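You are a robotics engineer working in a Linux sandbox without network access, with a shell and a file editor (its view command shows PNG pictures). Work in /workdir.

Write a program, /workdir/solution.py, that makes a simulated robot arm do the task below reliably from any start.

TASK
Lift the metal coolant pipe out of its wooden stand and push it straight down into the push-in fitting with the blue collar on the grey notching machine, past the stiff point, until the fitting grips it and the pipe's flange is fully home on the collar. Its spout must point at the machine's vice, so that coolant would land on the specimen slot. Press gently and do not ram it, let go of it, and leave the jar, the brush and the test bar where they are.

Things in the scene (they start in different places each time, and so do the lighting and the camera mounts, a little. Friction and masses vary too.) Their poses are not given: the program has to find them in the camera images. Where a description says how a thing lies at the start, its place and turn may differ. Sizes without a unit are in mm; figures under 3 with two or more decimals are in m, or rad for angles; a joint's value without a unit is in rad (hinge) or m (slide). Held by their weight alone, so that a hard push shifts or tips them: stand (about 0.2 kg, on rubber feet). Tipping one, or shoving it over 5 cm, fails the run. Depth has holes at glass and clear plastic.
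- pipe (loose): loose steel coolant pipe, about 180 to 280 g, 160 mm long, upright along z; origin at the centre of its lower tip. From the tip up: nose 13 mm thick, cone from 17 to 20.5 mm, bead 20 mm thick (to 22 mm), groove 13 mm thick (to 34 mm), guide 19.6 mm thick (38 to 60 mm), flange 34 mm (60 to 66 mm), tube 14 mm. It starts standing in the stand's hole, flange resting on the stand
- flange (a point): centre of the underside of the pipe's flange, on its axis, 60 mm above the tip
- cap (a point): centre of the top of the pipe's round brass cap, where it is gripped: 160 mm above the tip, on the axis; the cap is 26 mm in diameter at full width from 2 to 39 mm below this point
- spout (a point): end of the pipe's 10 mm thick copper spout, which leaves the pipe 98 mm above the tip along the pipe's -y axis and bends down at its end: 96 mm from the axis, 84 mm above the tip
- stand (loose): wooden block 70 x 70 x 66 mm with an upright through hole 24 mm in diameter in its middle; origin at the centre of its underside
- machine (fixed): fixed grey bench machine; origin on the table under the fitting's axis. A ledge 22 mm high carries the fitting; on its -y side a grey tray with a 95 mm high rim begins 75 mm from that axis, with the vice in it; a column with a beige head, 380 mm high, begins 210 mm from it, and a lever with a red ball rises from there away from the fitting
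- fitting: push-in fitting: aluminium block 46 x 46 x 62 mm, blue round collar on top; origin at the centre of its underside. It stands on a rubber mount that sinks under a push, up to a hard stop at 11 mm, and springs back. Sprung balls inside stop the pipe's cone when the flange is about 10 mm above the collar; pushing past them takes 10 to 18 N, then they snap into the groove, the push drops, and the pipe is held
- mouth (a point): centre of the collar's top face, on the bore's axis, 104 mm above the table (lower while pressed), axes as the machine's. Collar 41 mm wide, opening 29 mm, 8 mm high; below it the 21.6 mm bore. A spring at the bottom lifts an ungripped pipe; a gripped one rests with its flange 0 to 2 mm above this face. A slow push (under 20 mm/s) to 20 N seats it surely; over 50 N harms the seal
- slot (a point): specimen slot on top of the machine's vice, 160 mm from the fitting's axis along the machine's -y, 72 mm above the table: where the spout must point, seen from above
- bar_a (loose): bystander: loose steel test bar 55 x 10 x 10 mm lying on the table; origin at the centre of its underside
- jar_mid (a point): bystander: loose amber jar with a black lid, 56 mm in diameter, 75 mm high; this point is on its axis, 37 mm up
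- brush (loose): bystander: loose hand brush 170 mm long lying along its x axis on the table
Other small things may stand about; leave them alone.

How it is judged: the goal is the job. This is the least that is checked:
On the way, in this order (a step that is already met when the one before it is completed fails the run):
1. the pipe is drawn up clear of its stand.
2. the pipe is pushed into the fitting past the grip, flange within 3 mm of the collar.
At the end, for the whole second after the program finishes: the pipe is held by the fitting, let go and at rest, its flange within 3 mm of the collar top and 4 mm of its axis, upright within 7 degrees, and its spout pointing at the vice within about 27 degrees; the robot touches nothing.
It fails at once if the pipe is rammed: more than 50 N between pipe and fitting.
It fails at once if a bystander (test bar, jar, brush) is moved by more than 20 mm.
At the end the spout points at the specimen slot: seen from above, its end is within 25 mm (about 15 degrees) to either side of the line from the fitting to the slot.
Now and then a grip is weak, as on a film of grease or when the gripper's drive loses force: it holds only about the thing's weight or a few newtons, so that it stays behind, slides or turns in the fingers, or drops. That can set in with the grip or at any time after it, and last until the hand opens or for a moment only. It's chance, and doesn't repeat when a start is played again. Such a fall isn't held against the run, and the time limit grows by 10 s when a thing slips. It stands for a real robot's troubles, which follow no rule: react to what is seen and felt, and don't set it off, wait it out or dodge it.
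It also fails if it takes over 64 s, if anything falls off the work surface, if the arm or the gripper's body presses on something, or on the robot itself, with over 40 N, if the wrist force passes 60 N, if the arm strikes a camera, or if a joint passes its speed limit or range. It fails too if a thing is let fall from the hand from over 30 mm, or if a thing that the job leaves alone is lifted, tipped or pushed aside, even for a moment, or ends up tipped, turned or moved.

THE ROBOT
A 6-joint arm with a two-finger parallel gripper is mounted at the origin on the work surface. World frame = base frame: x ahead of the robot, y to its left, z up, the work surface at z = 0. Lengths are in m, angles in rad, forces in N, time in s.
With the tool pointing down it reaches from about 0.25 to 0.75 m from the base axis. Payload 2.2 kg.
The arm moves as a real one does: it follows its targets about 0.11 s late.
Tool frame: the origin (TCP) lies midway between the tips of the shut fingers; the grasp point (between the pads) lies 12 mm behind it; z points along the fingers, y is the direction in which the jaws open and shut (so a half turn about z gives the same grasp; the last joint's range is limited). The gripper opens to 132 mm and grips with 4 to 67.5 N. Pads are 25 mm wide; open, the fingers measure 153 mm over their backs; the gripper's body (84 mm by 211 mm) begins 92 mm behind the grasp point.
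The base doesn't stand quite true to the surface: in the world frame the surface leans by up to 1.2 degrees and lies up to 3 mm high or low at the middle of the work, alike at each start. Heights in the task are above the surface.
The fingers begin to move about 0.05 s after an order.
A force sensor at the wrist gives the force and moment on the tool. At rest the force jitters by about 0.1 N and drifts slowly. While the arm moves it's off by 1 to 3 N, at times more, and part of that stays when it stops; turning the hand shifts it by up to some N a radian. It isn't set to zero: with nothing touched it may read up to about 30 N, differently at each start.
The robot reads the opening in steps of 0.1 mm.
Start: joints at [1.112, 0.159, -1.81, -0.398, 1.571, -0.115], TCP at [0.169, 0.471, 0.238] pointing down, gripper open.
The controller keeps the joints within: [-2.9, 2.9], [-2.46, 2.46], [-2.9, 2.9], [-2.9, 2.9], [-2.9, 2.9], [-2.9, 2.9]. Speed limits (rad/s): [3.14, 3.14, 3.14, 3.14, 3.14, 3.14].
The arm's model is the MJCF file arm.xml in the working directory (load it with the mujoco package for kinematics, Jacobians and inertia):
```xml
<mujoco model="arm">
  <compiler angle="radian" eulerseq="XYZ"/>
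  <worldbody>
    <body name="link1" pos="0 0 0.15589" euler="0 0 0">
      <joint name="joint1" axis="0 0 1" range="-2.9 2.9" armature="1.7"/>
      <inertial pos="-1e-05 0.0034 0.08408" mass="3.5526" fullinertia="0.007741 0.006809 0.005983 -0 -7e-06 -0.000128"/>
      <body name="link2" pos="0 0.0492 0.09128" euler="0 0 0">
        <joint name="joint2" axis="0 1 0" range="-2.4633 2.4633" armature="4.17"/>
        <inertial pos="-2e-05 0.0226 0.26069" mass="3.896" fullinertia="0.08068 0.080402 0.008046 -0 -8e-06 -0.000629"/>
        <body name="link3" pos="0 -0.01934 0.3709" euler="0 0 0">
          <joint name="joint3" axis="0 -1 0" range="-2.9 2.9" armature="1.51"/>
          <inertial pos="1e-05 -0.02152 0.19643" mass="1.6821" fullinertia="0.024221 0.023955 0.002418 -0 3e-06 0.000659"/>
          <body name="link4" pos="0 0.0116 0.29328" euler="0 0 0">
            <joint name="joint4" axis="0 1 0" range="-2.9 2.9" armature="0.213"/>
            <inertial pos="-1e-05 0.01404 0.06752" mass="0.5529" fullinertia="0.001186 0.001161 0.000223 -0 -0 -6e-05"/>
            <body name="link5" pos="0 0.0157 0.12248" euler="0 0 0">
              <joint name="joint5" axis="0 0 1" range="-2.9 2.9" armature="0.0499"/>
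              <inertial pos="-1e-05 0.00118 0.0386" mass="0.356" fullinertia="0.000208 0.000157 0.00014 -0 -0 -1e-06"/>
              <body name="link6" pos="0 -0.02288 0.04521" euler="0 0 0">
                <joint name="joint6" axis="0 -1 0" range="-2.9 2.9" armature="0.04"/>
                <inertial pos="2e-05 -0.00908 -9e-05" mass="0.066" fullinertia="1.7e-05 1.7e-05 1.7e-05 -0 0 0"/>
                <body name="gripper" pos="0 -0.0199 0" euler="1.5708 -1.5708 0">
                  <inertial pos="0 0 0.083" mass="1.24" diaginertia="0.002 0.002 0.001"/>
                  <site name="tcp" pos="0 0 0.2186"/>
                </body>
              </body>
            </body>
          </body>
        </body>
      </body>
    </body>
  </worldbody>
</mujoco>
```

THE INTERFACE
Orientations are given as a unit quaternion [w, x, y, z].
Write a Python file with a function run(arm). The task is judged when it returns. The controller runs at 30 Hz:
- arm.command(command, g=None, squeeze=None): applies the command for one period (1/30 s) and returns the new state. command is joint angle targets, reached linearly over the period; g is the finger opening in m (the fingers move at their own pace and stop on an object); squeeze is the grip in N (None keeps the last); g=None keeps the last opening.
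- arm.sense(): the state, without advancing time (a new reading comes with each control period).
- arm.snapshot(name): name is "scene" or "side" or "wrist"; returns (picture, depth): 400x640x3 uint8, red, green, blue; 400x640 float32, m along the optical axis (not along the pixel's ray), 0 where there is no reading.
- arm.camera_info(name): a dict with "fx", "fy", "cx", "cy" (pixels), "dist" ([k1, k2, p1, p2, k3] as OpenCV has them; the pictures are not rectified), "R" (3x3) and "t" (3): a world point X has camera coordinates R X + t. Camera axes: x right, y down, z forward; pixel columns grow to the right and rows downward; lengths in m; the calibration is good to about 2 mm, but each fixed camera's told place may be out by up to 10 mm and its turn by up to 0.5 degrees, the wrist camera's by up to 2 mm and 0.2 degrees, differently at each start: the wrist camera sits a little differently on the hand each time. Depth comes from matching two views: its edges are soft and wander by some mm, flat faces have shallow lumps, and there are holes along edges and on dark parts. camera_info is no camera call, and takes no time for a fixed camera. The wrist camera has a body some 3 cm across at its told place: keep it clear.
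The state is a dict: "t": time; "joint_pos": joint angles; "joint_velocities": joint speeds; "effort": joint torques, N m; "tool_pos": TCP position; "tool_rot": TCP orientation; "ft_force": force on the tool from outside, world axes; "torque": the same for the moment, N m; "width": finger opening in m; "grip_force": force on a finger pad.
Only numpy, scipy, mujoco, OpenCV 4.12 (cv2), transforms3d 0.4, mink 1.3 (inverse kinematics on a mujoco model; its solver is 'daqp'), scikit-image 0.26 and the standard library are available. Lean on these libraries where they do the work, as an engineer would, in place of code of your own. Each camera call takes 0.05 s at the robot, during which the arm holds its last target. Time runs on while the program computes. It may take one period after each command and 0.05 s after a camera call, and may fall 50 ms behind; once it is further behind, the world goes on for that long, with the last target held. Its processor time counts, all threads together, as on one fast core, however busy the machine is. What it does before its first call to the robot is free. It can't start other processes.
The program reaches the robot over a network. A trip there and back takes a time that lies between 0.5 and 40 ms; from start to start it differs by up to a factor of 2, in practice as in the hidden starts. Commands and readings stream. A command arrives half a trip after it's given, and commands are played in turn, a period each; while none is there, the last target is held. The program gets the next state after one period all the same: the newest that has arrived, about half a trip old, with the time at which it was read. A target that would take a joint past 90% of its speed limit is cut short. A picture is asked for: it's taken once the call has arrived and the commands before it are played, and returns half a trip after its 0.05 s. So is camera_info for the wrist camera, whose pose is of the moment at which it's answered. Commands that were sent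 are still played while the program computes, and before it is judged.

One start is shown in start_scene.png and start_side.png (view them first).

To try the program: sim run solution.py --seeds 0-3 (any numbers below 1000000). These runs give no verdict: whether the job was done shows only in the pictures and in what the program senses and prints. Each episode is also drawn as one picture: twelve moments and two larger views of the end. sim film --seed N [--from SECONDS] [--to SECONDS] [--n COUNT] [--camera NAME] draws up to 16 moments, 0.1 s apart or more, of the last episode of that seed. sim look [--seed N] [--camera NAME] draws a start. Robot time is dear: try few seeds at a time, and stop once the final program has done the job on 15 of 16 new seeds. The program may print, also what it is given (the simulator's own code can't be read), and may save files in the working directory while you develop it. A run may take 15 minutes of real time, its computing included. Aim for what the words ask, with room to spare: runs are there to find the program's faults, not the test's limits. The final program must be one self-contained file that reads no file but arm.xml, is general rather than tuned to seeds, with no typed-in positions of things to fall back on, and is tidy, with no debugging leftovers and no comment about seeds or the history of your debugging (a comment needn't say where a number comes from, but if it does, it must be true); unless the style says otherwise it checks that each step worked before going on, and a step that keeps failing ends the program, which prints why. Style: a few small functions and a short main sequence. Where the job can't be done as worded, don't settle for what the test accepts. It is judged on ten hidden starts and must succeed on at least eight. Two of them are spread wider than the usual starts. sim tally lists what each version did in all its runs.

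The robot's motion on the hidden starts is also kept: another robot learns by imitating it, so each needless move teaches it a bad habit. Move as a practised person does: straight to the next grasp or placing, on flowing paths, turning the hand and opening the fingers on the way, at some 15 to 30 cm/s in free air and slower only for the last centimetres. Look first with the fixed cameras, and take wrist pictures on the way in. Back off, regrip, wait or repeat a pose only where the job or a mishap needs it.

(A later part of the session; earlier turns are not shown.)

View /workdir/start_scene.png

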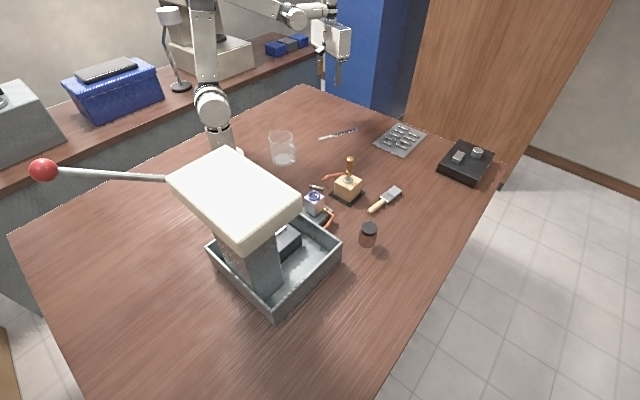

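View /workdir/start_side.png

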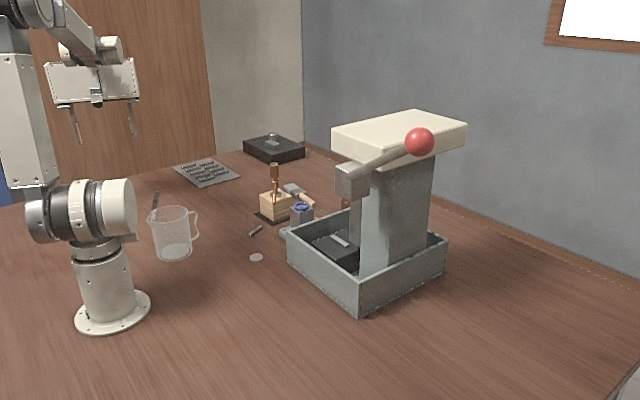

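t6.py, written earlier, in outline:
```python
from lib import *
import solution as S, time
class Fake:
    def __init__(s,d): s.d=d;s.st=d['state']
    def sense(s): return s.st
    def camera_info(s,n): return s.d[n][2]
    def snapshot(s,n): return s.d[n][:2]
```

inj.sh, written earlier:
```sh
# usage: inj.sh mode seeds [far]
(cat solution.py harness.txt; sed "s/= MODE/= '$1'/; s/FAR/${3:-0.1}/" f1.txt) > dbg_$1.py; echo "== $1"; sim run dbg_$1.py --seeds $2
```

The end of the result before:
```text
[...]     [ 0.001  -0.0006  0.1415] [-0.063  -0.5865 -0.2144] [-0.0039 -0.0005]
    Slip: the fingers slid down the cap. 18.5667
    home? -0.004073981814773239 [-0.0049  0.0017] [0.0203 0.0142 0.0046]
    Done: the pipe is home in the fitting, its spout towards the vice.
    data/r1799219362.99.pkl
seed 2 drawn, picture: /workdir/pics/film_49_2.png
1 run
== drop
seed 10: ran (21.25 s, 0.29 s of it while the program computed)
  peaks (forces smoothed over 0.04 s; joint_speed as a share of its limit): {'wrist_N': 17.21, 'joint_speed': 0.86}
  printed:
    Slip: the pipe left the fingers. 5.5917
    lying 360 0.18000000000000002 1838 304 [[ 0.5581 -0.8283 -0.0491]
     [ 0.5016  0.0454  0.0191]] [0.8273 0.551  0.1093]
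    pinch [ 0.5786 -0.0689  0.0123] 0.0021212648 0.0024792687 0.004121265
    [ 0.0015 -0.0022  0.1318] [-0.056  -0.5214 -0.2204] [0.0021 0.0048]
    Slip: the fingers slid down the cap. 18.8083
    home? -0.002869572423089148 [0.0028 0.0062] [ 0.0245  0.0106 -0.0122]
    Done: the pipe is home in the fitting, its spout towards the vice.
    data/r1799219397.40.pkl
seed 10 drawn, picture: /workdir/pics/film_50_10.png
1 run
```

```bash
cd /workdir; sim film --seed 10 --from 9.3 --to 13.0 --n 16 --camera wrist; cat > t14.py <<'E'
from t6 import *
d=pickle.load(open(sorted(glob.glob('data/r*.pkl'))[-1],'rb'));L=d['L']
for s in L[::3]:
    if 7<s['t']<20: print(round(s['t'],2),s['tool_pos']*1e3,s['ft_force']-L[0]['ft_force'],round(s['width'],4),round(s['grip_force'],1),s['joint_velocities'])
E
python t14.py
```

```text
picture: /workdir/pics/part_0_10.png
7.16 [493.88 -10.52 268.67] [-0.22  0.03 -0.43] 0.0596 0.0 [ 0.    0.   -0.   -0.02 -0.   -0.  ]
7.26 [495.56 -10.78 268.84] [ 0.17 -0.18  1.02] 0.0456 0.0 [-0.01  0.04 -0.07 -0.14 -0.    0.2 ]
7.36 [498.33 -13.13 262.08] [-1.15  0.16  0.93] 0.0424 0.0 [-0.07  0.25 -0.06 -0.31  0.    0.64]
7.46 [508.01 -19.53 248.54] [-0.28  1.26  0.26] 0.0421 0.0 [-0.12  0.49 -0.04 -0.54 -0.    1.09]
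7.56 [521.38 -28.71 228.69] [-0.3  -0.27  1.  ] 0.042 0.0 [-0.14  0.62 -0.   -0.59  0.    1.28]
7.66 [534.55 -38.47 205.8 ] [ 0.92 -1.02 -0.48] 0.042 0.0 [-0.14  0.65  0.06 -0.56  0.    1.34]
7.76 [548.59 -48.41 183.67] [-0.41 -0.67  1.1 ] 0.042 0.0 [-0.13  0.67  0.13 -0.52  0.    1.33]
7.86 [561.8  -57.78 161.72] [ 0.57 -0.73  0.97] 0.042 0.0 [-0.11  0.63  0.13 -0.49 -0.    1.11]
7.96 [570.59 -64.47 139.98] [-0.23 -1.66 -1.3 ] 0.042 0.0 [-0.06  0.5   0.   -0.47  0.    0.61]
8.06 [575.59 -67.64 121.54] [ 0.19 -0.52 -0.55] 0.042 0.0 [-0.02  0.37 -0.15 -0.53  0.    0.19]
8.16 [576.64 -68.25 103.63] [-0.34  1.31  0.07] 0.042 0.0 [ 0.    0.34 -0.18 -0.53 -0.    0.04]
8.26 [577.21 -68.38  86.13] [-0.22  0.29  1.  ] 0.042 0.0 [ 0.    0.36 -0.15 -0.52 -0.    0.  ]
8.36 [577.61 -68.47  68.89] [-0.4   0.5   0.51] 0.042 0.0 [ 0.    0.35 -0.12 -0.47  0.    0.  ]
8.46 [577.69 -68.49  53.4 ] [ 0.34 -0.14 -0.73] 0.042 0.0 [-0.    0.3  -0.08 -0.38 -0.   -0.  ]
8.56 [577.91 -68.54  41.17] [-0.24 -0.03 -0.43] 0.042 0.0 [-0.    0.25 -0.05 -0.3  -0.    0.  ]
8.66 [578.39 -68.64  31.04] [-0.18 -0.31  0.83] 0.042 0.0 [ 0.    0.23 -0.04 -0.28 -0.    0.  ]
8.76 [578.54 -68.67  20.97] [-0.38 -0.23 -0.57] 0.042 0.0 [-0.    0.23 -0.03 -0.26 -0.    0.  ]
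8.86 [578.35 -68.64  11.17] [-0.11  0.19 -0.76] 0.042 0.0 [-0.    0.21 -0.02 -0.21 -0.    0.  ]
8.96 [577.98 -68.55   3.95] [-0.39  0.05 -0.71] 0.042 0.0 [-0.    0.11 -0.01 -0.11 -0.    0.  ]
9.06 [578.04 -68.57   1.23] [ 0.52 -0.29 -0.47] 0.042 0.0 [-0.    0.02  0.   -0.04  0.    0.  ]
9.16 [578.4  -68.82   1.24] [ 0.43 -0.28  0.18] 0.0306 0.0 [-0.01  0.    0.   -0.01  0.    0.  ]
9.26 [578.43 -69.06   1.27] [-0.01 -0.17 -0.26] 0.0258 4.0 [-0. -0.  0. -0.  0.  0.]
9.36 [578.43 -69.07   1.27] [ 0.03 -0.21 -0.39] 0.0258 4.0 [0.   0.   0.   0.   0.   0.03]
9.46 [577.83 -68.95   2.45] [ 0.38 -0.96 -2.41] 0.0258 4.0 [ 0.01 -0.09 -0.02  0.1  -0.    0.02]
9.56 [576.41 -67.2    7.44] [-0.19  0.13 -2.81] 0.0257 4.0 [ 0.03 -0.2  -0.04  0.16 -0.    0.02]
9.66 [575.46 -65.01  16.59] [ 0.29  0.45 -1.79] 0.0257 4.0 [ 0.04 -0.26 -0.04  0.2  -0.    0.03]
9.76 [574.61 -62.62  27.04] [-0.   -0.37 -1.87] 0.0257 4.0 [ 0.04 -0.26 -0.03  0.21  0.    0.03]
9.86 [573.37 -60.2   37.02] [-0.6   0.08 -1.68] 0.0256 4.0 [ 0.04 -0.25 -0.02  0.22 -0.    0.03]
9.96 [571.75 -57.68  46.46] [-0.18 -0.28 -1.78] 0.0256 4.0 [ 0.04 -0.24 -0.03  0.21 -0.    0.04]
10.06 [569.52 -54.5   55.37] [-0.16 -0.56 -2.33] 0.0256 4.0 [ 0.05 -0.24 -0.06  0.19  0.    0.06]
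10.16 [566.6  -50.54  63.76] [ 0.05  0.1  -2.08] 0.0256 4.0 [ 0.06 -0.24 -0.07  0.18 -0.02  0.06]
10.26 [563.45 -46.36  71.97] [-0.16 -0.85 -1.6 ] 0.0256 4.0 [ 0.07 -0.24 -0.07  0.17 -0.    0.07]
10.36 [560.15 -41.62  79.78] [ 0.7  -0.25 -2.81] 0.0256 4.0 [ 0.08 -0.23 -0.09  0.14 -0.    0.08]
10.46 [556.18 -35.95  86.51] [ 1.33 -1.37 -2.71] 0.0256 4.0 [ 0.1  -0.22 -0.12  0.11 -0.    0.1 ]
10.56 [551.54 -29.46  92.24] [ 0.35 -1.23 -2.02] 0.0256 4.0 [ 0.11 -0.21 -0.13  0.09 -0.    0.11]
10.66 [546.8  -22.61  97.51] [ 0.5  -0.74 -1.7 ] 0.0256 4.0 [ 0.12 -0.2  -0.13  0.07 -0.    0.12]
10.76 [541.93 -15.39 102.04] [-0.48 -1.03 -1.09] 0.0256 4.0 [ 0.13 -0.19 -0.15  0.04 -0.    0.13]
10.86 [536.66  -7.78 105.59] [-0.23 -0.27 -2.98] 0.0256 4.0 [ 0.13 -0.18 -0.15  0.03 -0.    0.13]
10.96 [531.34  -0.02 108.72] [ 0.75  0.34 -2.83] 0.0256 4.0 [ 0.14 -0.17 -0.15  0.01 -0.    0.14]
11.06 [526.02   7.89 111.21] [ 0.13 -0.21 -2.39] 0.0256 4.0 [ 0.14 -0.15 -0.16  0.   -0.    0.15]
11.16 [520.86  16.03 112.74] [ 0.37 -0.39 -1.93] 0.0256 4.0 [ 0.15 -0.13 -0.17 -0.07 -0.    0.15]
11.26 [515.63  24.28 113.49] [ 0.3  -0.24 -2.32] 0.0256 4.0 [ 0.15 -0.11 -0.18 -0.07  0.    0.15]
11.36 [510.    32.58 113.39] [ 0.01 -0.77 -1.83] 0.0256 4.0 [ 0.16 -0.1  -0.18 -0.08 -0.    0.16]
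11.46 [504.66  40.55 113.04] [ 0.18  0.33 -1.73] 0.0256 4.0 [ 0.14 -0.08 -0.15 -0.07  0.    0.14]
11.56 [500.68  46.54 112.8 ] [-0.12  0.33 -1.05] 0.0256 4.0 [ 0.09 -0.05 -0.09 -0.04  0.    0.08]
11.66 [498.98  49.17 112.71] [ 0.23  0.19 -0.72] 0.0251 55.0 [ 0.02 -0.01 -0.02 -0.01  0.    0.03]
11.76 [498.76  49.54 112.69] [ 0.34 -0.53 -0.53] 0.025 55.0 [-0.   -0.   -0.    0.   -0.    0.01]
11.86 [498.67  49.54 112.66] [ 1.16 -0.42  0.2 ] 0.025 55.0 [ 0.   -0.01 -0.    0.03  0.    0.  ]
11.96 [497.53  49.72 112.75] [ 0.34  0.11 -2.27] 0.025 55.0 [ 0.   -0.03  0.02  0.08  0.    0.  ]
12.06 [497.48  49.7  114.79] [ 0.32  0.02 -3.12] 0.025 55.0 [-0.   -0.07  0.05  0.13  0.   -0.  ]
12.16 [497.55  49.7  120.42] [ 1.02 -0.51 -3.15] 0.025 55.0 [-0.   -0.18  0.12  0.3   0.   -0.  ]
12.26 [497.67  49.82 131.1 ] [ 0.58 -0.34 -2.72] 0.025 55.0 [ 0.   -0.26  0.18  0.43 -0.   -0.  ]
12.36 [497.74  49.82 144.61] [ 1.23 -0.36 -2.86] 0.025 55.0 [-0.   -0.28  0.21  0.48 -0.   -0.  ]
12.46 [497.62  49.83 158.71] [-0.7  -0.21 -2.34] 0.025 55.0 [-0.   -0.27  0.24  0.51  0.    0.  ]
12.56 [497.2   49.83 173.46] [-0.92 -0.57 -2.77] 0.025 55.0 [ 0.   -0.28  0.29  0.57 -0.   -0.  ]
12.66 [496.85  49.83 190.42] [ 0.56 -0.59 -3.64] 0.025 55.0 [-0.   -0.29  0.36  0.65  0.    0.  ]
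12.76 [496.82  49.84 209.71] [ 0.51 -0.11 -2.03] 0.025 55.0 [ 0.   -0.27  0.42  0.69 -0.    0.  ]
12.86 [496.83  49.84 229.77] [ 0.5  -0.45 -2.44] 0.025 55.0 [ 0.   -0.24  0.45  0.68 -0.    0.  ]
12.96 [497.2   48.44 248.89] [ 0.83  0.79 -0.62] 0.025 55.0 [-0.08 -0.17  0.41  0.56  0.01 -0.28]
13.06 [498.87  40.19 262.86] [ 0.28  2.56 -0.78] 0.025 55.0 [-0.28 -0.05  0.26  0.3   0.01 -0.78]
13.16 [501.28  21.43 267.83] [-1.06  1.81 -2.94] 0.025 55.0 [-0.46  0.01  0.12  0.11  0.01 -1.19]
13.26 [504.38  -3.82 269.68] [ 1.84  0.8  -3.15] 0.025 55.0 [-0.52  0.08  0.13  0.04  0.01 -1.32]
13.36 [507.9  -31.06 270.51] [-0.32  0.65 -1.87] 0.025 55.0 [-0.52  0.13  0.17  0.03 -0.   -1.34]
13.46 [511.63 -58.61 271.31] [ 0.71 -0.64 -2.01] 0.025 55.0 [-0.51  0.17  0.22  0.04  0.   -1.33]
13.56 [515.42 -86.19 272.01] [ 0.87 -0.09 -2.93] 0.025 55.0 [-0.49  0.21  0.27  0.05  0.   -1.32]
13.66 [ 519.21 -113.8   272.62] [ 0.6   0.07 -2.56] 0.025 55.0 [-0.47  0.24  0.32  0.07  0.   -1.3 ]
13.76 [ 523.01 -141.44  273.14] [-0.17 -0.31 -2.28] 0.025 55.0 [-0.45  0.28  0.38  0.09  0.   -1.28]
13.86 [ 526.82 -169.04  273.6 ] [ 0.18 -0.37 -3.94] 0.025 55.0 [-0.43  0.31  0.42  0.1   0.   -1.22]
13.96 [ 530.66 -194.67  273.44] [-0.69 -0.7  -2.69] 0.025 55.0 [-0.33  0.28  0.33 -0.   -0.   -0.94]
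14.06 [ 532.35 -211.58  269.62] [-0.49 -1.72 -1.56] 0.025 55.0 [-0.16  0.17  0.03 -0.09 -0.   -0.46]
14.16 [ 532.74 -217.9   264.3 ] [ 0.1  -0.95 -2.88] 0.025 55.0 [-0.05  0.08 -0.01 -0.13 -0.   -0.14]
14.41 [ 532.45 -221.3   258.19] [-0.75  0.28 -2.48] 0.025 55.0 [-0.02  0.02 -0.01 -0.01 -0.   -0.01]
14.51 [ 532.36 -222.27  257.6 ] [-0.07  0.27 -2.19] 0.025 55.0 [-0.02 -0.   -0.08 -0.14  0.    0.  ]
14.61 [ 533.51 -223.26  256.8 ] [ 0.83 -0.12 -2.85] 0.025 55.0 [-0.04 -0.19 -0.59 -0.87  0.1   0.17]
14.71 [ 535.39 -223.76  255.37] [ 0.79 -0.09 -2.3 ] 0.025 55.0 [-0.07 -0.37 -1.31 -1.93  0.19  0.37]
14.81 [ 535.97 -223.38  252.28] [-0.51  0.4  -3.56] 0.025 55.0 [-0.07 -0.29 -1.61 -2.58  0.19  0.52]
14.91 [ 535.83 -222.51  247.34] [ 1.24 -0.19 -5.73] 0.025 55.0 [-0.05  0.01 -1.42 -2.59  0.12  0.54]
15.01 [ 534.77 -221.13  243.88] [-0.69  0.1  -2.82] 0.025 55.0 [-0.    0.2  -0.86 -1.85  0.04  0.36]
15.11 [ 534.31 -220.14  239.48] [ 0.15  0.41 -2.94] 0.025 55.0 [ 0.    0.19 -0.33 -0.81  0.01  0.14]
15.21 [ 534.83 -220.31  235.67] [-0.27  0.38 -2.4 ] 0.025 55.0 [ 0.    0.14 -0.11 -0.35  0.    0.03]
15.31 [ 535.5  -220.63  231.84] [-0.27  0.23 -2.48] 0.025 55.0 [-0.    0.14 -0.07 -0.25  0.    0.01]
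15.41 [ 535.73 -220.7   226.63] [ 0.48  0.45 -1.88] 0.025 55.0 [-0.    0.15 -0.07 -0.22  0.    0.01]
15.51 [ 535.74 -220.67  220.82] [ 0.35  0.35 -2.3 ] 0.025 55.0 [-0.    0.15 -0.07 -0.22  0.    0.  ]
15.61 [ 535.77 -220.67  215.16] [ 0.38 -0.5  -2.25] 0.025 55.0 [-0.    0.15 -0.07 -0.21  0.    0.  ]
15.71 [ 535.82 -220.68  209.63] [-0.42 -0.22 -1.69] 0.025 55.0 [ 0.    0.15 -0.06 -0.21  0.    0.  ]
15.81 [ 535.86 -220.69  204.16] [ 0.41 -0.49 -2.94] 0.025 55.0 [-0.    0.15 -0.06 -0.21 -0.    0.  ]
15.91 [ 535.84 -220.69  198.66] [-0.3  -0.57 -1.98] 0.025 55.0 [-0.    0.15 -0.06 -0.2  -0.   -0.  ]
16.01 [ 535.77 -220.63  193.56] [-0.03  0.12 -1.86] 0.025 55.0 [-0.    0.12 -0.04 -0.16 -0.   -0.  ]
16.11 [ 535.81 -220.66  190.17] [ 0.16 -0.26 -2.71] 0.025 55.0 [-0.    0.08 -0.02 -0.1   0.   -0.  ]
16.21 [ 535.92 -220.72  188.39] [-0.03  0.11 -2.36] 0.025 55.0 [-0.    0.05 -0.02 -0.07 -0.    0.  ]
16.31 [ 536.   -220.77  187.05] [-0.76  0.66 -2.46] 0.025 55.0 [ 0.    0.04 -0.01 -0.06 -0.    0.  ]
16.41 [ 535.91 -221.04  185.55] [-0.44  0.87 -2.39] 0.025 55.0 [-0.01  0.05 -0.02 -0.06  0.01  0.  ]
16.51 [ 535.84 -221.22  183.93] [-0.37  1.   -2.41] 0.025 55.0 [-0.    0.05 -0.01 -0.06 -0.    0.  ]
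16.61 [ 535.84 -221.25  182.32] [-0.51  1.05 -1.8 ] 0.025 55.0 [-0.    0.05 -0.01 -0.06 -0.   -0.  ]
16.71 [ 536.01 -221.33  181.04] [-1.06  1.35 -0.29] 0.025 55.0 [ 0.    0.05 -0.01 -0.07 -0.   -0.  ]
16.81 [ 536.18 -221.41  179.81] [-1.22  1.76  0.91] 0.025 55.0 [-0.    0.05 -0.01 -0.06 -0.    0.  ]
16.91 [ 536.32 -221.48  178.5 ] [-1.36  1.49  2.63] 0.025 55.0 [-0.    0.05 -0.01 -0.07 -0.    0.  ]
17.01 [ 536.46 -221.55  177.17] [-1.72  1.91  3.78] 0.025 55.0 [ 0.    0.05 -0.01 -0.06  0.   -0.  ]
17.11 [ 536.57 -221.62  175.79] [-1.9   2.01  5.26] 0.025 55.0 [ 0.    0.05 -0.01 -0.06 -0.   -0.  ]
17.21 [ 536.73 -221.7   174.5 ] [-2.3   2.67  6.63] 0.025 55.0 [ 0.    0.05 -0.01 -0.06 -0.    0.  ]
17.31 [ 536.94 -221.84  173.35] [-2.84  1.93  7.38] 0.025 55.0 [-0.    0.04 -0.01 -0.07  0.   -0.  ]
17.41 [ 537.12 -221.92  172.13] [-2.45  2.06  8.99] 0.025 55.0 [-0.    0.05 -0.01 -0.06  0.    0.  ]
17.51 [ 537.29 -222.    170.89] [-2.36  2.64  9.02] 0.025 55.0 [-0.    0.04 -0.01 -0.06 -0.    0.  ]
17.61 [ 537.49 -222.11  169.85] [-3.35  2.46 10.22] 0.025 55.0 [ 0.    0.04 -0.01 -0.06 -0.   -0.  ]
17.71 [ 536.67 -221.62  166.7 ] [-1.85  2.33 -0.68] 0.025 55.0 [ 0.01  0.06 -0.04  0.   -0.01  0.  ]
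17.81 [ 536.6  -221.62  165.03] [-1.18  1.61  5.99] 0.025 55.0 [ 0.    0.04 -0.   -0.06  0.   -0.  ]
17.91 [ 537.04 -221.85  164.18] [-1.54  1.72  6.89] 0.025 55.0 [ 0.    0.05  0.   -0.06  0.    0.  ]
18.01 [ 537.17 -221.91  163.01] [-1.97  2.37  8.87] 0.025 55.0 [-0.    0.05 -0.01 -0.07  0.   -0.  ]
18.11 [ 537.37 -222.02  161.91] [-2.65  2.71  9.82] 0.025 55.0 [ 0.    0.04 -0.01 -0.06  0.   -0.  ]
18.21 [ 537.58 -222.12  160.91] [-1.98  2.78 11.25] 0.025 55.0 [-0.    0.04 -0.01 -0.06  0.    0.  ]
18.31 [ 538.02 -222.34  160.68] [-3.23  3.8  14.27] 0.025 55.0 [ 0.    0.02  0.   -0.05  0.    0.  ]
18.41 [ 538.34 -222.47  160.66] [-3.59  4.23 15.92] 0.0251 55.0 [-0.    0.01  0.   -0.02  0.   -0.  ]
18.51 [ 538.48 -222.53  160.65] [-3.93  4.3  16.12] 0.0251 55.0 [ 0.    0.    0.   -0.01  0.    0.  ]
18.61 [ 538.52 -222.56  160.66] [-3.91  4.23 16.05] 0.0251 55.0 [-0.  0. -0. -0. -0.  0.]
18.71 [ 538.38 -222.48  160.65] [-2.99  3.74 16.04] 0.0251 55.0 [-0.   -0.   -0.01 -0.01 -0.   -0.  ]
18.81 [ 538.33 -222.45  160.66] [-2.8   3.55 16.06] 0.0251 55.0 [ 0. -0. -0. -0.  0.  0.]
18.91 [ 538.29 -222.48  160.64] [-0.47  1.93 12.78] 0.0254 15.4 [-0.    0.01  0.    0.   -0.03 -0.  ]
19.01 [ 536.57 -221.71  157.39] [ 0.6   0.22 -0.2 ] 0.0446 0.0 [ 0.    0.02 -0.02  0.02  0.    0.  ]
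19.11 [ 535.79 -221.36  155.74] [-0.16  0.05  0.12] 0.0581 0.0 [-0.    0.   -0.    0.08 -0.01  0.  ]
19.21 [ 534.42 -220.67  153.71] [-0.39  0.11 -1.3 ] 0.0597 0.0 [ 0.   -0.08  0.01  0.16 -0.   -0.  ]
19.31 [ 534.65 -220.82  159.63] [-0.11 -0.36 -1.13] 0.06 0.0 [-0.   -0.29  0.08  0.33 -0.   -0.  ]
19.41 [ 535.04 -221.04  172.08] [-0.03 -0.13  0.01] 0.06 0.0 [ 0.   -0.41  0.09  0.49  0.    0.  ]
19.51 [ 534.78 -220.88  186.32] [-0.27 -0.26 -0.15] 0.06 0.0 [ 0.   -0.43  0.12  0.55 -0.   -0.  ]
19.61 [ 534.5  -220.72  200.92] [-0.47 -0.45 -0.44] 0.06 0.0 [ 0.   -0.41  0.15  0.56  0.   -0.  ]
19.71 [ 534.38 -220.65  214.89] [0.37 0.81 0.62] 0.06 0.0 [-0.   -0.33  0.15  0.46  0.    0.  ]
19.81 [ 534.45 -220.68  225.19] [-0.26  0.13  1.65] 0.06 0.0 [-0.   -0.18  0.08  0.24 -0.    0.  ]
```

View /workdir/pics/part_0_10.png

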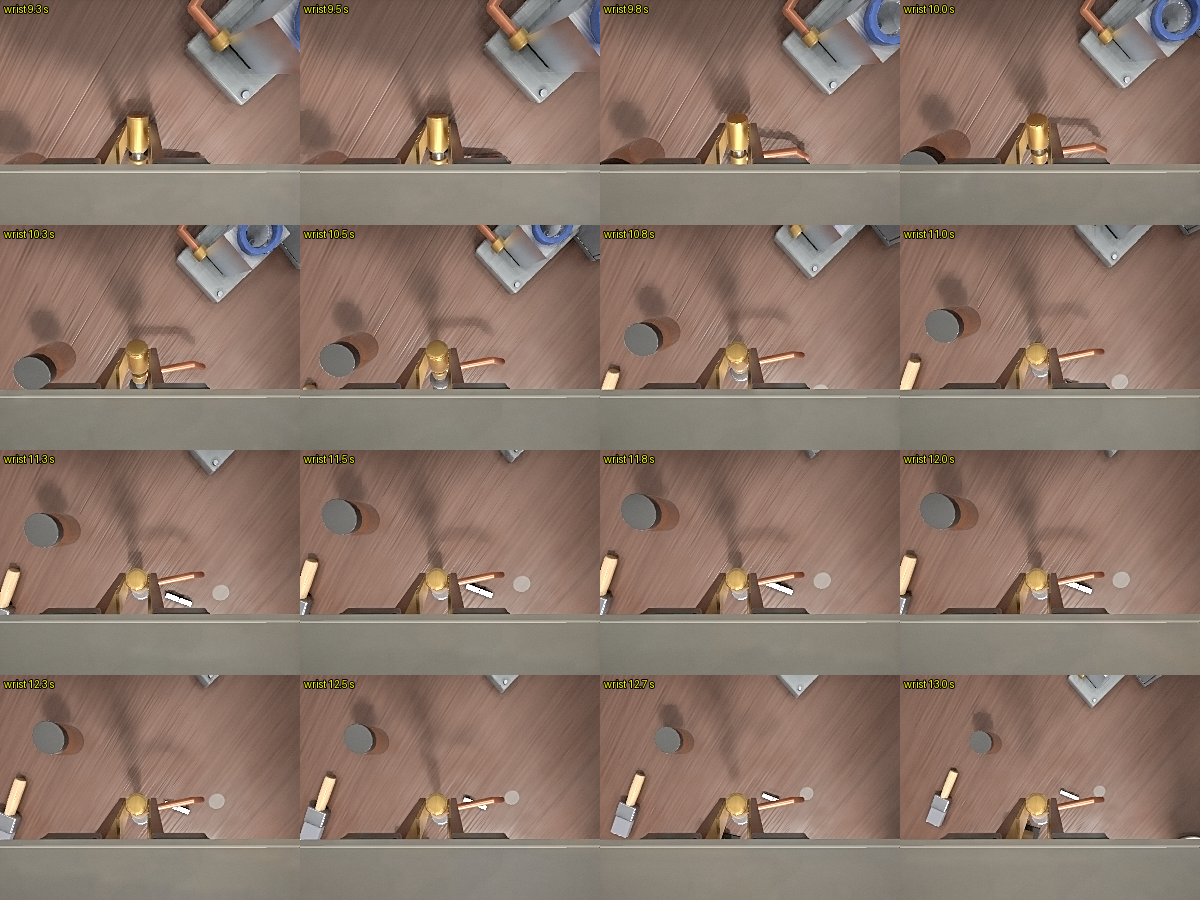

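```bash
cd /workdir; cat > solution.py <<'E'
"""Move the coolant pipe from its stand into the push-in fitting, spout towards the vice.

Poses are 4x4 matrices in the table frame, whose z is the height above the work surface.
A grip is the hand's pose in the pipe's frame.
"""
from collections import namedtuple

import cv2
import mink
import mujoco
import numpy as np
from numpy.linalg import inv, norm
from scipy.ndimage import convolve1d
from scipy.optimize import least_squares
from scipy.spatial import cKDTree
from scipy.spatial.transform import Rotation

DT = 1 / 30
FAST, NEAR, CREEP = 0.28, 0.10, 0.016           # m/s: free air, last centimetres, pressing
TURN_RATES = np.array([0.6, 0.6, 1.5])          # rad/s about x, y and z
STICTION = np.array([5, 5, 5, 5, 3, 3]) / 1000  # rad by which a target leads when its joint breaks free
WIDE, NARROW = 0.06, 0.042                      # finger openings
SQUEEZE, PINCH, PUSH = 55.0, 4.0, 22.0          # N: firm grip, grip that lets the pipe pivot, final push
HOVER = 0.03                                    # the tip's height over the mouth while lining up
TRIES = 4

# The pipe, from its tip up: cylinders (radius, from, to) and the spout's centre line.
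BARREL = [(0.0065, 0.0, 0.06), (0.0098, 0.038, 0.06), (0.017, 0.06, 0.066),
          (0.007, 0.066, 0.088), (0.011, 0.088, 0.121), (0.013, 0.121, 0.16)]
SPOUT = np.array([[0, 0, 0.098], [0, -0.08, 0.098], [0, -0.096, 0.084]])
FLANGE, GRIP_POINT, CAP = 0.06, 0.138, 0.16
PAD_SETBACK = 0.012
STAND_TOP, MOUTH, MOUNT_TRAVEL = 0.066, 0.104, 0.011
RIM_TOP, RIM_AWAY = 0.095, 0.079                # the tray's rim: its height, its middle's distance from the fitting

View = namedtuple("View", "points colours eye")

cv2.setNumThreads(1)
MODEL = mujoco.MjModel.from_xml_path("arm.xml")


class Failure(Exception):
    """The job cannot go on."""


class Slip(Exception):
    """The grip did not hold."""


# ---------------------------------------------------------------- geometry

def pose(position=(0, 0, 0), turn=(0, 0, 0)):
    matrix = np.eye(4)
    matrix[:3, :3] = Rotation.from_rotvec(turn).as_matrix()
    matrix[:3, 3] = position
    return matrix


def upright(xy, z, yaw):
    return pose([xy[0], xy[1], z], [0, 0, yaw])


def raised(frame, height):
    return pose([0, 0, height]) @ frame


def shifted(frame, shift, turn):
    """The frame moved by shift and turned about its own origin, both in table axes."""
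    return pose(frame[:3, 3] + shift, turn) @ pose(-frame[:3, 3]) @ frame


def apply(frame, points):
    frame = frame.astype(points.dtype)
    return points @ frame[:3, :3].T + frame[:3, 3]


def yaw_of(frame):
    return np.arctan2(frame[1, 0], frame[0, 0])


def turn_between(a, b):
    return Rotation.from_matrix(b[:3, :3] @ a[:3, :3].T).as_rotvec()


DOWN = pose(turn=[np.pi, 0, 0])
GRASP = raised(DOWN, GRIP_POINT - PAD_SETBACK)


# ---------------------------------------------------------------- the robot

class Robot:
    def __init__(self, arm):
        self.arm = arm
        self.state = arm.sense()
        self.squeeze = SQUEEZE
        self.table = np.eye(4)                  # base frame -> table frame
        self.joints = mink.Configuration(MODEL, self.state["joint_pos"])
        self.task = mink.FrameTask("tcp", "site", position_cost=1.0, orientation_cost=1.0)
        self.limits = [mink.ConfigurationLimit(MODEL, min_distance_from_limits=0.05)]
        self.direction, self.settled = np.zeros(6), np.zeros(6)
        self.rays, self.mounts = {}, {}
        for name in ("wrist", "scene", "side"):
            self.calibrate(name, arm.camera_info(name))
        self.mounts["wrist"] = inv(self.hand) @ self.mounts["wrist"]

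    def calibrate(self, name, info):
        lens = np.array([[info["fx"], 0, info["cx"]], [0, info["fy"], info["cy"]], [0, 0, 1]])
        pixels = np.mgrid[:400, :640][::-1].reshape(2, -1).T.astype(np.float32)
        rays = cv2.undistortPoints(pixels[:, None], lens, np.asarray(info["dist"]))[:, 0]
        self.rays[name] = np.insert(rays, 2, 1, axis=1)
        self.mounts[name] = inv(pose(info["t"], Rotation.from_matrix(info["R"]).as_rotvec()))

    @property
    def hand(self):
        turn = Rotation.from_quat(self.state["tool_rot"], scalar_first=True).as_rotvec()
        return self.table @ pose(self.state["tool_pos"], turn)

    @property
    def target(self):
        return self.table @ self.joints.get_transform_frame_to_world("tcp", "site").as_matrix()

    def step(self, goal, opening=None):
        """Command a hand pose for one period, with a fading lead for joints that reverse."""
        previous = self.joints.q
        self.task.set_target(mink.SE3.from_matrix(inv(self.table) @ goal))
        for _ in range(3):
            change = mink.solve_ik(self.joints, [self.task], 1.0, "daqp", 1e-6, limits=self.limits)
            self.joints.integrate_inplace(change, 1.0)
        if norm(self.target[:3, 3] - goal[:3, 3]) > 0.005 or norm(turn_between(self.target, goal)) > 0.1:
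            raise Failure("the way leads out of the arm's reach")
        self.direction = np.clip(self.direction + (self.joints.q - previous) / 0.0005, -1, 1)
        self.settled += (self.direction - self.settled) * DT / 0.4
        lead = STICTION * (self.direction - self.settled)
        self.state = self.arm.command(self.joints.q + lead, opening, self.squeeze)

    def path(self, legs):
        """One pose per period along the (pose, speed) legs, corners and ends rounded off."""
        start = self.target
        knots = np.array([np.zeros(6)] + [np.r_[(p - start)[:3, 3], turn_between(start, p)] for p, _ in legs])
        steps = np.diff(knots, axis=0)
        spans = np.maximum(norm(steps[:, :3], axis=1) / [speed for _, speed in legs],
                           norm(steps[:, 3:] / TURN_RATES, axis=1))
        times = np.r_[0, np.cumsum(spans + 1e-6)]
        clock = np.arange(-5 * DT, times[-1] + 6 * DT, DT)
        track = np.array([np.interp(clock, times, k) for k in knots.T]).T
        track = convolve1d(track, np.hanning(13) / np.hanning(13).sum(), axis=0, mode="nearest")
        return [shifted(start, k[:3], k[3:]) for k in track[1:]]

    def move(self, *legs, opening=None, holding=False):
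        for goal in self.path(legs):
            self.step(goal, opening)
            if holding:
                self.check_hold()

    def check_hold(self):
        if self.state["width"] < 0.02:
            raise Slip("the pipe left the fingers")

    def look(self, name="wrist"):
        """A coloured point cloud of the work area from one camera, without the gripper."""
        before, then = self.hand, self.state["t"]
        picture, depth = self.arm.snapshot(name)
        self.state = self.arm.sense()
        points, keep, eye = self.rays[name] * depth.reshape(-1, 1), depth.ravel() > 0, self.mounts[name]
        if name == "wrist":
            x, y, z = apply(eye, points).T
            keep &= (z > -0.06) & ((z > 0.006) | (abs(x) > 0.025) | (abs(y) < self.state["width"] / 2 - 0.003))
            # The picture is 0.05 s older than the state, and the arm may still be settling.
            hand, back = self.hand, 0.05 / max(self.state["t"] - then, 0.05)
            eye = shifted(hand, back * (before - hand)[:3, 3], back * turn_between(hand, before)) @ eye
        view = View(apply(eye, points), picture.reshape(-1, 3), eye)
        x, y, z = view.points.T
        return select(view, keep & (x > 0.1) & (x * x + y * y < 0.85 ** 2) & (z > -0.04) & (z < 0.32))


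# ---------------------------------------------------------------- point clouds

def select(view, keep):
    return View(view.points.compress(keep, axis=0), view.colours.compress(keep, axis=0), view.eye)


def moved(view, frame):
    return View(apply(frame, view.points), view.colours, frame @ view.eye)


def layer(view, low, high, centre=None, radius=None):
    view = select(view, (view.points[:, 2] > low) & (view.points[:, 2] < high))
    return view if centre is None else select(view, norm(view.points[:, :2] - centre, axis=1) < radius)


def thinned(points, spacing):
    cells = np.round(points / spacing).astype(int) @ [1, 2000, 4000000]
    return points[np.unique(cells, return_index=True)[1]].astype(float)


def densest(points, radius, least):
    """Centre (x, y) of the densest clump of points, or None."""
    if len(points) < least:
        return None
    trials = points[::len(points) // 200 + 1, :2]
    clump = max(cKDTree(points[:, :2]).query_ball_point(trials, radius), key=len)
    return points[clump, :2].mean(axis=0) if len(clump) >= least else None


def brassy(view):
    red, green, blue = view.colours.T.astype(float)
    return view.points[(red > 1.5 * blue) & (green > 0.6 * red) & (green > 1.2 * blue)]


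def bluest(view):
    red, green, blue = view.colours.T.astype(float)
    tint = (blue - (red + green) / 2) / (blue + 10)
    return view.points[tint > max(0.13, 0.6 * np.sort(np.r_[0, tint])[-10:].mean())]


def levelling(view):
    """The small motion that puts the work surface of a view at z = 0."""
    points = layer(view, -0.03, 0.03).points[::10]
    middle = points[:, :2].mean(axis=0)
    rows = np.c_[points[:, :2] - middle, np.ones(len(points))]
    plane = np.array([0, 0, np.median(points[:, 2])])
    for band in (0.012, 0.005, 0.003):
        flat = abs(rows @ plane - points[:, 2]) < band
        plane = np.linalg.lstsq(rows[flat], points[flat, 2], rcond=None)[0]
    return pose([*middle, 0], [-plane[1], plane[0], 0]) @ pose([*-middle, -plane[2]])


# ---------------------------------------------------------------- finding things

def pipe_distance(points):
    """Signed distance of points, given in the pipe's frame, from its surface."""
    radial = np.hypot(points[:, 0], points[:, 1])
    parts = []
    for radius, low, high in BARREL:
        out, over = radial - radius, abs(points[:, 2] - (low + high) / 2) - (high - low) / 2
        parts.append(np.hypot(np.maximum(out, 0), np.maximum(over, 0)) + np.minimum(np.maximum(out, over), 0))
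    for a, b in zip(SPOUT, SPOUT[1:]):
        along = np.clip((points - a) @ (b - a) / norm(b - a) ** 2, 0, 1)
        parts.append(norm(points - a - along[:, None] * (b - a), axis=1) - 0.005)
    return np.min(parts, axis=0)


def fit_pipe(points, guess, may_lean=True):
    """Fit the pipe's shape to points: its pose, and how many points lie on it."""
    free = [0, 1, 2, 3, 4, 5] if may_lean else [0, 1, 2, 5]

    def placed(values):
        change = np.zeros(6)
        change[free] = values
        return guess @ pose(change[:3] + [0, 0, GRIP_POINT], 10 * change[3:]) @ pose([0, 0, -GRIP_POINT])

    def misfit(values, points):
        return pipe_distance(apply(inv(placed(values)), points))

    points, values = thinned(points, 0.0015), np.zeros(len(free))
    for gate, scale in ((0.03, 0.004), (0.004, 0.001)):
        near = points[misfit(values, points) < gate]
        if len(near) >= 20:
            values = least_squares(misfit, values, args=(near[::len(near) // 1000 + 1],), loss="cauchy",
                                   f_scale=scale, x_scale=0.005, ftol=1e-3, max_nfev=15).x
    return placed(values), (abs(misfit(values, points)) < 0.003).sum()


def find_standing_pipe(view, seat, near=None, may_lean=False):
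    """Pose of the pipe where it stands with its flange at about the height seat, or None."""
    tip = seat - FLANGE
    axis = densest(brassy(layer(view, tip + 0.12, tip + CAP + 0.02, near, 0.05)), 0.02, 12)
    if axis is None:
        return None
    offsets = layer(view, tip + 0.083, tip + 0.118, axis, 0.09).points[:, :2] - axis
    offsets = offsets[norm(offsets, axis=1) > 0.04]
    spout = densest(offsets / norm(offsets, axis=1)[:, None], 0.2, 4)
    if spout is None:
        return None
    points = layer(view, seat + 0.003, tip + CAP + 0.02, axis, 0.11).points
    return fit_pipe(points, upright(axis, tip, np.arctan2(spout[0], -spout[1])), may_lean)[0]


def find_lying_pipe(view):
    """Pose of the fallen pipe, or None: two ridges, barrel and spout, leading from something brassy."""
    low = layer(view, 0.005, 0.06)
    caps = thinned(brassy(low) * [1, 1, 0], 0.005)[:, :2]
    if len(caps) == 0:
        return None

    def cells(xy):
        return tuple(np.moveaxis(xy / 0.003 + 400, -1, 0).astype(int))

    heights = np.zeros((800, 800))
    np.maximum.at(heights, cells(low.points[:, :2]), low.points[:, 2])
    spine = np.r_[np.linspace([0, 0, 0.01], [0, 0, CAP - 0.004], 12), np.linspace([0, -0.03, 0.098], SPOUT[1], 6)]
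    flanks = np.r_[[[0, 0.023, 0]] * 12, [[0, 0, 0.013]] * 6]
    lies = [pose(turn=[0, 0, heading]) @ pose(turn=[0, side, 0]) @ pose([0, 0, -GRIP_POINT])
            for heading in np.radians(np.arange(0, 360, 5)) for side in (-np.pi / 2, np.pi / 2)]
    left, top, right = (heights[cells(caps[:, None, None] + [apply(lie, line)[:, :2] for lie in lies])]
                        for line in (spine - flanks, spine, spine + flanks))
    ridge = np.clip((top - np.maximum(left, right)) / 0.01, 0, 1).mean(axis=2)
    cap, lie = np.unravel_index(ridge.argmax(), ridge.shape)
    guess = upright(caps[cap], np.median(top[cap, lie, :12]) - 0.01, 0) @ lies[lie]
    pipe, count = fit_pipe(layer(low, 0.005, 0.06, caps[cap], 0.16).points, guess)
    return pipe if ridge.max() > 0.75 and count > 1000 else None


def find_grip(view, hand, grip):
    """How the pipe now sits in the hand, allowing for it having slid down since the last known grip."""
    guess = hand @ inv(grip)
    points = layer(view, MOUTH + 0.015, 1.0, hand[:2, 3], 0.13).points
    pipe, count = max((fit_pipe(points, raised(guess, -slid)) for slid in (0.0, 0.018)), key=lambda fit: fit[1])
    if count < 500:
        raise Failure("the fingers hold something, but the wrist camera shows no pipe in them")
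    return inv(pipe) @ hand


def mouth_pose(view, axis):
    """The mouth's pose on the given axis, its turn taken from the tray's rim where it passes the fitting."""
    offsets = layer(view, RIM_TOP - 0.012, RIM_TOP + 0.005, axis, 0.15).points[:, :2] - axis
    yaws = np.radians(np.arange(-180, 180, 0.5))
    ahead = offsets[::len(offsets) // 600 + 1] @ [np.sin(yaws), -np.cos(yaws)]
    votes = np.exp(-((ahead - RIM_AWAY) / 0.006) ** 2).sum(axis=0)
    if votes.max() < 10:
        raise Failure("no tray is in sight beside the blue collar")
    return upright(axis, MOUTH, yaws[votes.argmax()])


def find_mouth(view, near):
    """Pose of the fitting's mouth, from as much of the blue collar as the wrist camera sees."""
    points = bluest(layer(view, MOUTH - 0.025, MOUTH + 0.008, near, 0.06))
    if len(points) < 60:
        raise Failure("the wrist camera shows no blue collar")
    # The collar's walls are blue too, so its outline is centred at half its height.
    eye = view.eye[:3, 3]
    ring = (eye + (points - eye) * ((MOUTH - 0.004 - eye[2]) / (points[:, 2:] - eye[2])))[:, :2]
    fits = [least_squares(lambda c: norm(ring - c, axis=1) - 0.0175, start, loss="soft_l1", f_scale=0.004)
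            for start in (near, ring.mean(axis=0) + 0.01 * view.eye[:2, 1])]
    return mouth_pose(view, min(fits, key=lambda fit: fit.cost).x)


def survey(robot):
    """Rough poses of the pipe and the fitting's mouth, from the fixed cameras."""
    views = [robot.look(name) for name in ("scene", "side")]
    views = [layer(moved(view, levelling(view)), 0.05, 0.2) for view in views]
    pipes = [find_standing_pipe(view, STAND_TOP) for view in views]
    found = [pipe for pipe in pipes if pipe is not None]
    if not found:
        raise Failure("the fixed cameras show no pipe in a stand")
    if norm(found[0][:2, 3] - found[-1][:2, 3]) > 0.06:
        raise Failure("the fixed cameras disagree about where the pipe is")
    axis = np.mean([pipe[:2, 3] for pipe in found], axis=0)
    # Each camera's told place is a little out: make them agree on the pipe.
    views = [view if pipe is None else moved(view, upright(axis - pipe[:2, 3], 0, 0))
             for view, pipe in zip(views, pipes)]
    both = View(np.vstack([v.points for v in views]), np.vstack([v.colours for v in views]), None)
    collar = densest(bluest(layer(both, MOUTH - 0.015, MOUTH + 0.01)), 0.04, 8)
    if collar is None:
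        raise Failure("the fixed cameras show no blue collar")
    return upright(axis, found[0][2, 3], yaw_of(found[0])), mouth_pose(both, collar)


def relocate(robot, stand, mouth):
    """The pipe's pose after letting go, in the fitting or in its stand; None if it has fallen."""
    view = robot.look()
    pipe = find_standing_pipe(view, MOUTH, mouth[:2, 3], may_lean=True)
    return find_standing_pipe(view, STAND_TOP, stand[:2, 3]) if pipe is None else pipe


def at_fitting(frame, mouth):
    return norm(frame[:2, 3] - mouth[:2, 3]) < 0.03


def is_home(pipe, mouth):
    """The mount sinks a little under the pipe's weight; an ungripped pipe stands about 10 mm higher."""
    if pipe is None or not at_fitting(pipe, mouth):
        return False
    *lean, twist = turn_between(mouth, pipe)
    return -0.007 < pipe[2, 3] + FLANGE - MOUTH < 0.0015 and norm(lean) < 0.1 and abs(twist) < 0.14


# ---------------------------------------------------------------- handling the pipe

def grip_for(pipe):
    """Jaws in line with the spout, as far as the last joint's range allows."""
    twist = yaw_of(pose(turn=[0, 0, -np.arctan2(pipe[1, 3], pipe[0, 3])]) @ pipe)
    return pose(turn=[0, 0, np.clip(twist, -1.75, 1.75) - twist]) @ GRASP


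def approach(robot, rough):
    """Go over the pipe, and measure it and the work surface with the wrist camera."""
    hover = raised(rough @ grip_for(rough), 0.07)
    robot.move((raised(hover, 0.012), FAST), (hover, NEAR), opening=WIDE)
    view = robot.look()
    robot.table = levelling(view)
    pipe = find_standing_pipe(moved(view, robot.table), STAND_TOP, rough[:2, 3])
    if pipe is None:
        raise Failure("the wrist camera shows no pipe in the stand")
    return pipe


def grasp(robot, goal, *way):
    robot.move(*way, (raised(goal, 0.042), NEAR), (goal, NEAR), opening=NARROW)
    for _ in range(20):
        robot.step(goal, 0.0)
        if robot.state["grip_force"] > 0.8 * robot.squeeze:
            return robot.check_hold()
    raise Slip("the fingers do not squeeze")


def pinch_pose(view, pipe):
    """The hand's pose astride the fallen pipe's cap, clear of what lies under it."""
    cap = apply(pipe, np.array([0, 0, GRIP_POINT]))
    across = np.cross(pipe[:3, 2], [0, 0, 1])
    across *= np.sign(across @ pipe[:3, 1])
    spot = upright(cap, 0, np.arctan2(-across[0], across[1]))
    others = view.points[pipe_distance(apply(inv(pipe), view.points)) > 0.008]
    x, y, z = abs(apply(inv(spot), others)).T
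    under_fingers, under_body = (np.percentile(np.r_[0, z[(x < dx) & (y < dy)]], 97)
                                 for dx, dy in ((0.015, 0.034), (0.05, 0.115)))
    height = max(cap[2] - PAD_SETBACK, under_fingers + 0.002, under_body - 0.095)
    if height > cap[2] - 0.003:
        raise Failure("there is no room for the hand at the fallen pipe")
    return raised(spot, height) @ DOWN


def pick_up_fallen(robot):
    """Pinch the fallen pipe by its cap, lift it so that it swings down to hang, then grip it firmly."""
    for _ in range(15):                         # it may still be toppling
        robot.step(robot.target)
    view = robot.look()
    pipe = find_lying_pipe(view)
    if pipe is None:
        raise Failure("the pipe is not in the fitting, in its stand or in sight on the table")
    goal = pinch_pose(view, pipe)
    robot.squeeze = PINCH
    grasp(robot, goal, (raised(goal, 0.14), FAST), (raised(goal, 0.05), 0.18))
    # The pads' friction leaves the pipe hanging aslant, so the hand leans into line with it.
    lean = 0.42 * np.cross([0, 0, 1], pipe[:3, 2])
    robot.move((raised(goal, 0.06), NEAR), (shifted(goal, [0, 0, 0.16], lean), NEAR), holding=True)
    robot.squeeze = SQUEEZE


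def carry(robot, mouth, grip):
    """Draw the pipe straight up and swing it over the fitting."""
    start, over = robot.target, raised(mouth @ grip, HOVER)
    top = raised(start, over[2, 3] + 0.012 - start[2, 3])
    robot.move((raised(start, 0.004), CREEP), (raised(start, STAND_TOP), 0.14), (top, 0.2),
               (raised(over, 0.012), FAST), (over, NEAR), holding=True)


def press(robot, home):
    """Push down through the hand pose home until the push is firm, yielding sideways.

    Returns False if the pipe's nose is blocked before it is in the bore.
    """
    gap = robot.target[2, 3] - home[2, 3]
    legs = [(raised(home, min(gap, height)), 0.055) for height in (FLANGE + 0.014, 0.018)]
    path = robot.path(legs + [(raised(home, -0.02), CREEP)])
    zero, index, shift, peak = robot.state["ft_force"], 0.0, np.zeros(3), 0.0
    while index < len(path) - 1:
        here, ahead = path[int(index)], path[int(index) + 1]
        robot.step(pose(index % 1 * (ahead - here)[:3, 3] + shift) @ here)
        robot.check_hold()
        force, gap = robot.state["ft_force"] - zero, robot.hand[2, 3] - home[2, 3]
        peak = max(peak, force[2])
        if gap > 0.022 and force[2] > 7:
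            return False
        if force[2] > (PUSH if gap < -0.007 else PUSH + 8):
            return True
        if gap < -0.016 or (gap < -0.002 and peak < 6):
            break
        shift[:2] += 0.001 * DT * (force[:2] - np.clip(force[:2], -2.5, 2.5))
        index += np.clip((PUSH - force[2]) / 12, 0.25, 1)
    raise Slip("the fingers slid down the cap")


def insert(robot, mouth, grip):
    """Line the held pipe up with the fitting, press it home and ease off. Updates mouth from what it sees."""
    for _ in range(TRIES):
        if robot.hand[2, 3] > (mouth @ grip)[2, 3]:
            view = robot.look()
            robot.check_hold()
            grip = find_grip(view, view.eye @ inv(robot.mounts["wrist"]), grip)
            mouth[:] = find_mouth(view, mouth[:2, 3])
        home = raised(mouth, -FLANGE) @ grip
        if press(robot, home):
            return robot.move((raised(robot.target, robot.hand[2, 3] + MOUNT_TRAVEL - robot.target[2, 3]), 0.04))
        print("The nose is blocked: lifting the pipe to look again.")
        robot.move((raised(home, FLANGE + HOVER), NEAR), holding=True)
    raise Failure("the pipe does not enter the fitting")


def let_go(robot, mouth):
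    """Open the fingers and draw them up past the cap."""
    here, robot.squeeze = robot.target, SQUEEZE
    cap = (MOUTH if at_fitting(here, mouth) else STAND_TOP) - FLANGE + CAP
    for _ in range(30):
        robot.step(here, WIDE)
        if robot.state["width"] > 0.036:
            return robot.move((raised(here, max(0, cap + 0.03 - here[2, 3])), 0.15))
    raise Failure("the fingers do not open")


def attempt(robot, pipe, mouth):
    """Take the pipe from wherever it is and press it home."""
    if pipe is None:
        grip = GRASP
        pick_up_fallen(robot)
    else:
        grip = grip_for(pipe)
        grasp(robot, pipe @ grip)
    if not at_fitting(robot.hand, mouth):
        carry(robot, mouth, grip)
    insert(robot, mouth, grip)


def fit_the_pipe(robot):
    rough, mouth = survey(robot)
    pipe = stand = approach(robot, rough)
    mouth[:2, 3] += pipe[:2, 3] - rough[:2, 3]  # takes out the fixed cameras' common error
    for _ in range(TRIES):
        try:
            attempt(robot, pipe, mouth)
        except Slip as slip:
            print(f"Slip: {slip}.")
        let_go(robot, mouth)
        pipe = relocate(robot, stand, mouth)
        if is_home(pipe, mouth):
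            return
        print("The pipe is not home yet.")
    raise Failure(f"the pipe is not home after {TRIES} tries")


def run(arm):
    try:
        fit_the_pipe(Robot(arm))
        print("Done: the pipe is home in the fitting, its spout towards the vice.")
    except Failure as failure:
        print(f"Stopped: {failure}.")
E
cat >> harness.txt <<'E'
_press, _home = press, is_home
def press(robot, home):
    robot.arm.home = home; robot.arm.table = robot.table; robot.arm.t0 = robot.state['t']
    print('press', robot.state['t'], (home - robot.target)[:3, 3], turn_between(robot.target, home))
    return _press(robot, home)
def is_home(pipe, mouth):
    if pipe is not None: print('home?', (inv(mouth) @ pipe @ pose([0, 0, FLANGE]))[:3, 3], turn_between(mouth, pipe))
    return _home(pipe, mouth)
E
sh inj.sh drop 0 0.08; sh inj.sh drop 10 0.1;  sh inj.sh drop 6 0.03; sh inj.sh drop 11 0.15
```

```text
== drop
seed 0: ran (15.36 s, 0.42 s of it while the program computed)
  peaks (forces smoothed over 0.04 s; joint_speed as a share of its limit): {'wrist_N': 3.33, 'joint_speed': 0.38}
  printed:
    Slip: the pipe left the fingers.
    The pipe is not home yet.
    Stopped: the wrist camera shows no blue collar.
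    data/r1799219605.96.pkl
seed 0 drawn, picture: /workdir/pics/film_51_0.png
1 run
== drop
seed 10: ran (14.98 s, 0.35 s of it while the program computed)
  peaks (forces smoothed over 0.04 s; joint_speed as a share of its limit): {'wrist_N': 3.36, 'joint_speed': 0.42}
  printed:
    Slip: the pipe left the fingers.
    The pipe is not home yet.
    Stopped: the wrist camera shows no blue collar.
    data/r1799219623.52.pkl
seed 10 drawn, picture: /workdir/pics/film_52_10.png
1 run
== drop
seed 6: ran (27.91 s, 0.53 s of it while the program computed)
  peaks (forces smoothed over 0.04 s; joint_speed as a share of its limit): {'wrist_N': 20.64, 'joint_speed': 0.48}
  printed:
    Slip: the pipe left the fingers.
    The pipe is not home yet.
    press 13.6083 [ 0.0066 -0.0038 -0.0696] [-0.2919 -0.4987 -1.0028]
    home? [-0.0031  0.0025 -0.0025] [ 0.0224  0.0281 -1.1867]
    The pipe is not home yet.
    press 22.3167 [ 0.0023 -0.0005  0.0025] [-0.0224 -0.0281  1.1867]
    Slip: the fingers slid down the cap.
    home? [-0.0001 -0.0004 -0.0019] [ 0.0032 -0.0329 -1.2331]
    The pipe is not home yet.
    press 24.6667 [ 0.0019 -0.0006  0.0019] [-0.0032  0.0329  1.2331]
    Slip: the fingers slid down the cap.
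    home? [ 0.0003  0.0008 -0.0019] [ 0.0018 -0.0155 -0.3412]
    The pipe is not home yet.
    Stopped: the pipe is not home after 4 tries.
    data/r1799219658.37.pkl
seed 6 drawn, picture: /workdir/pics/film_53_6.png
1 run
== drop
seed 11: ran (15.44 s, 0.27 s of it while the program computed)
  peaks (forces smoothed over 0.04 s; joint_speed as a share of its limit): {'wrist_N': 3.24, 'joint_speed': 0.44}
  printed:
    Slip: the pipe left the fingers.
    The pipe is not home yet.
    Stopped: the wrist camera shows no blue collar.
    data/r1799219681.89.pkl
seed 11 drawn, picture: /workdir/pics/film_54_11.png
1 run
```

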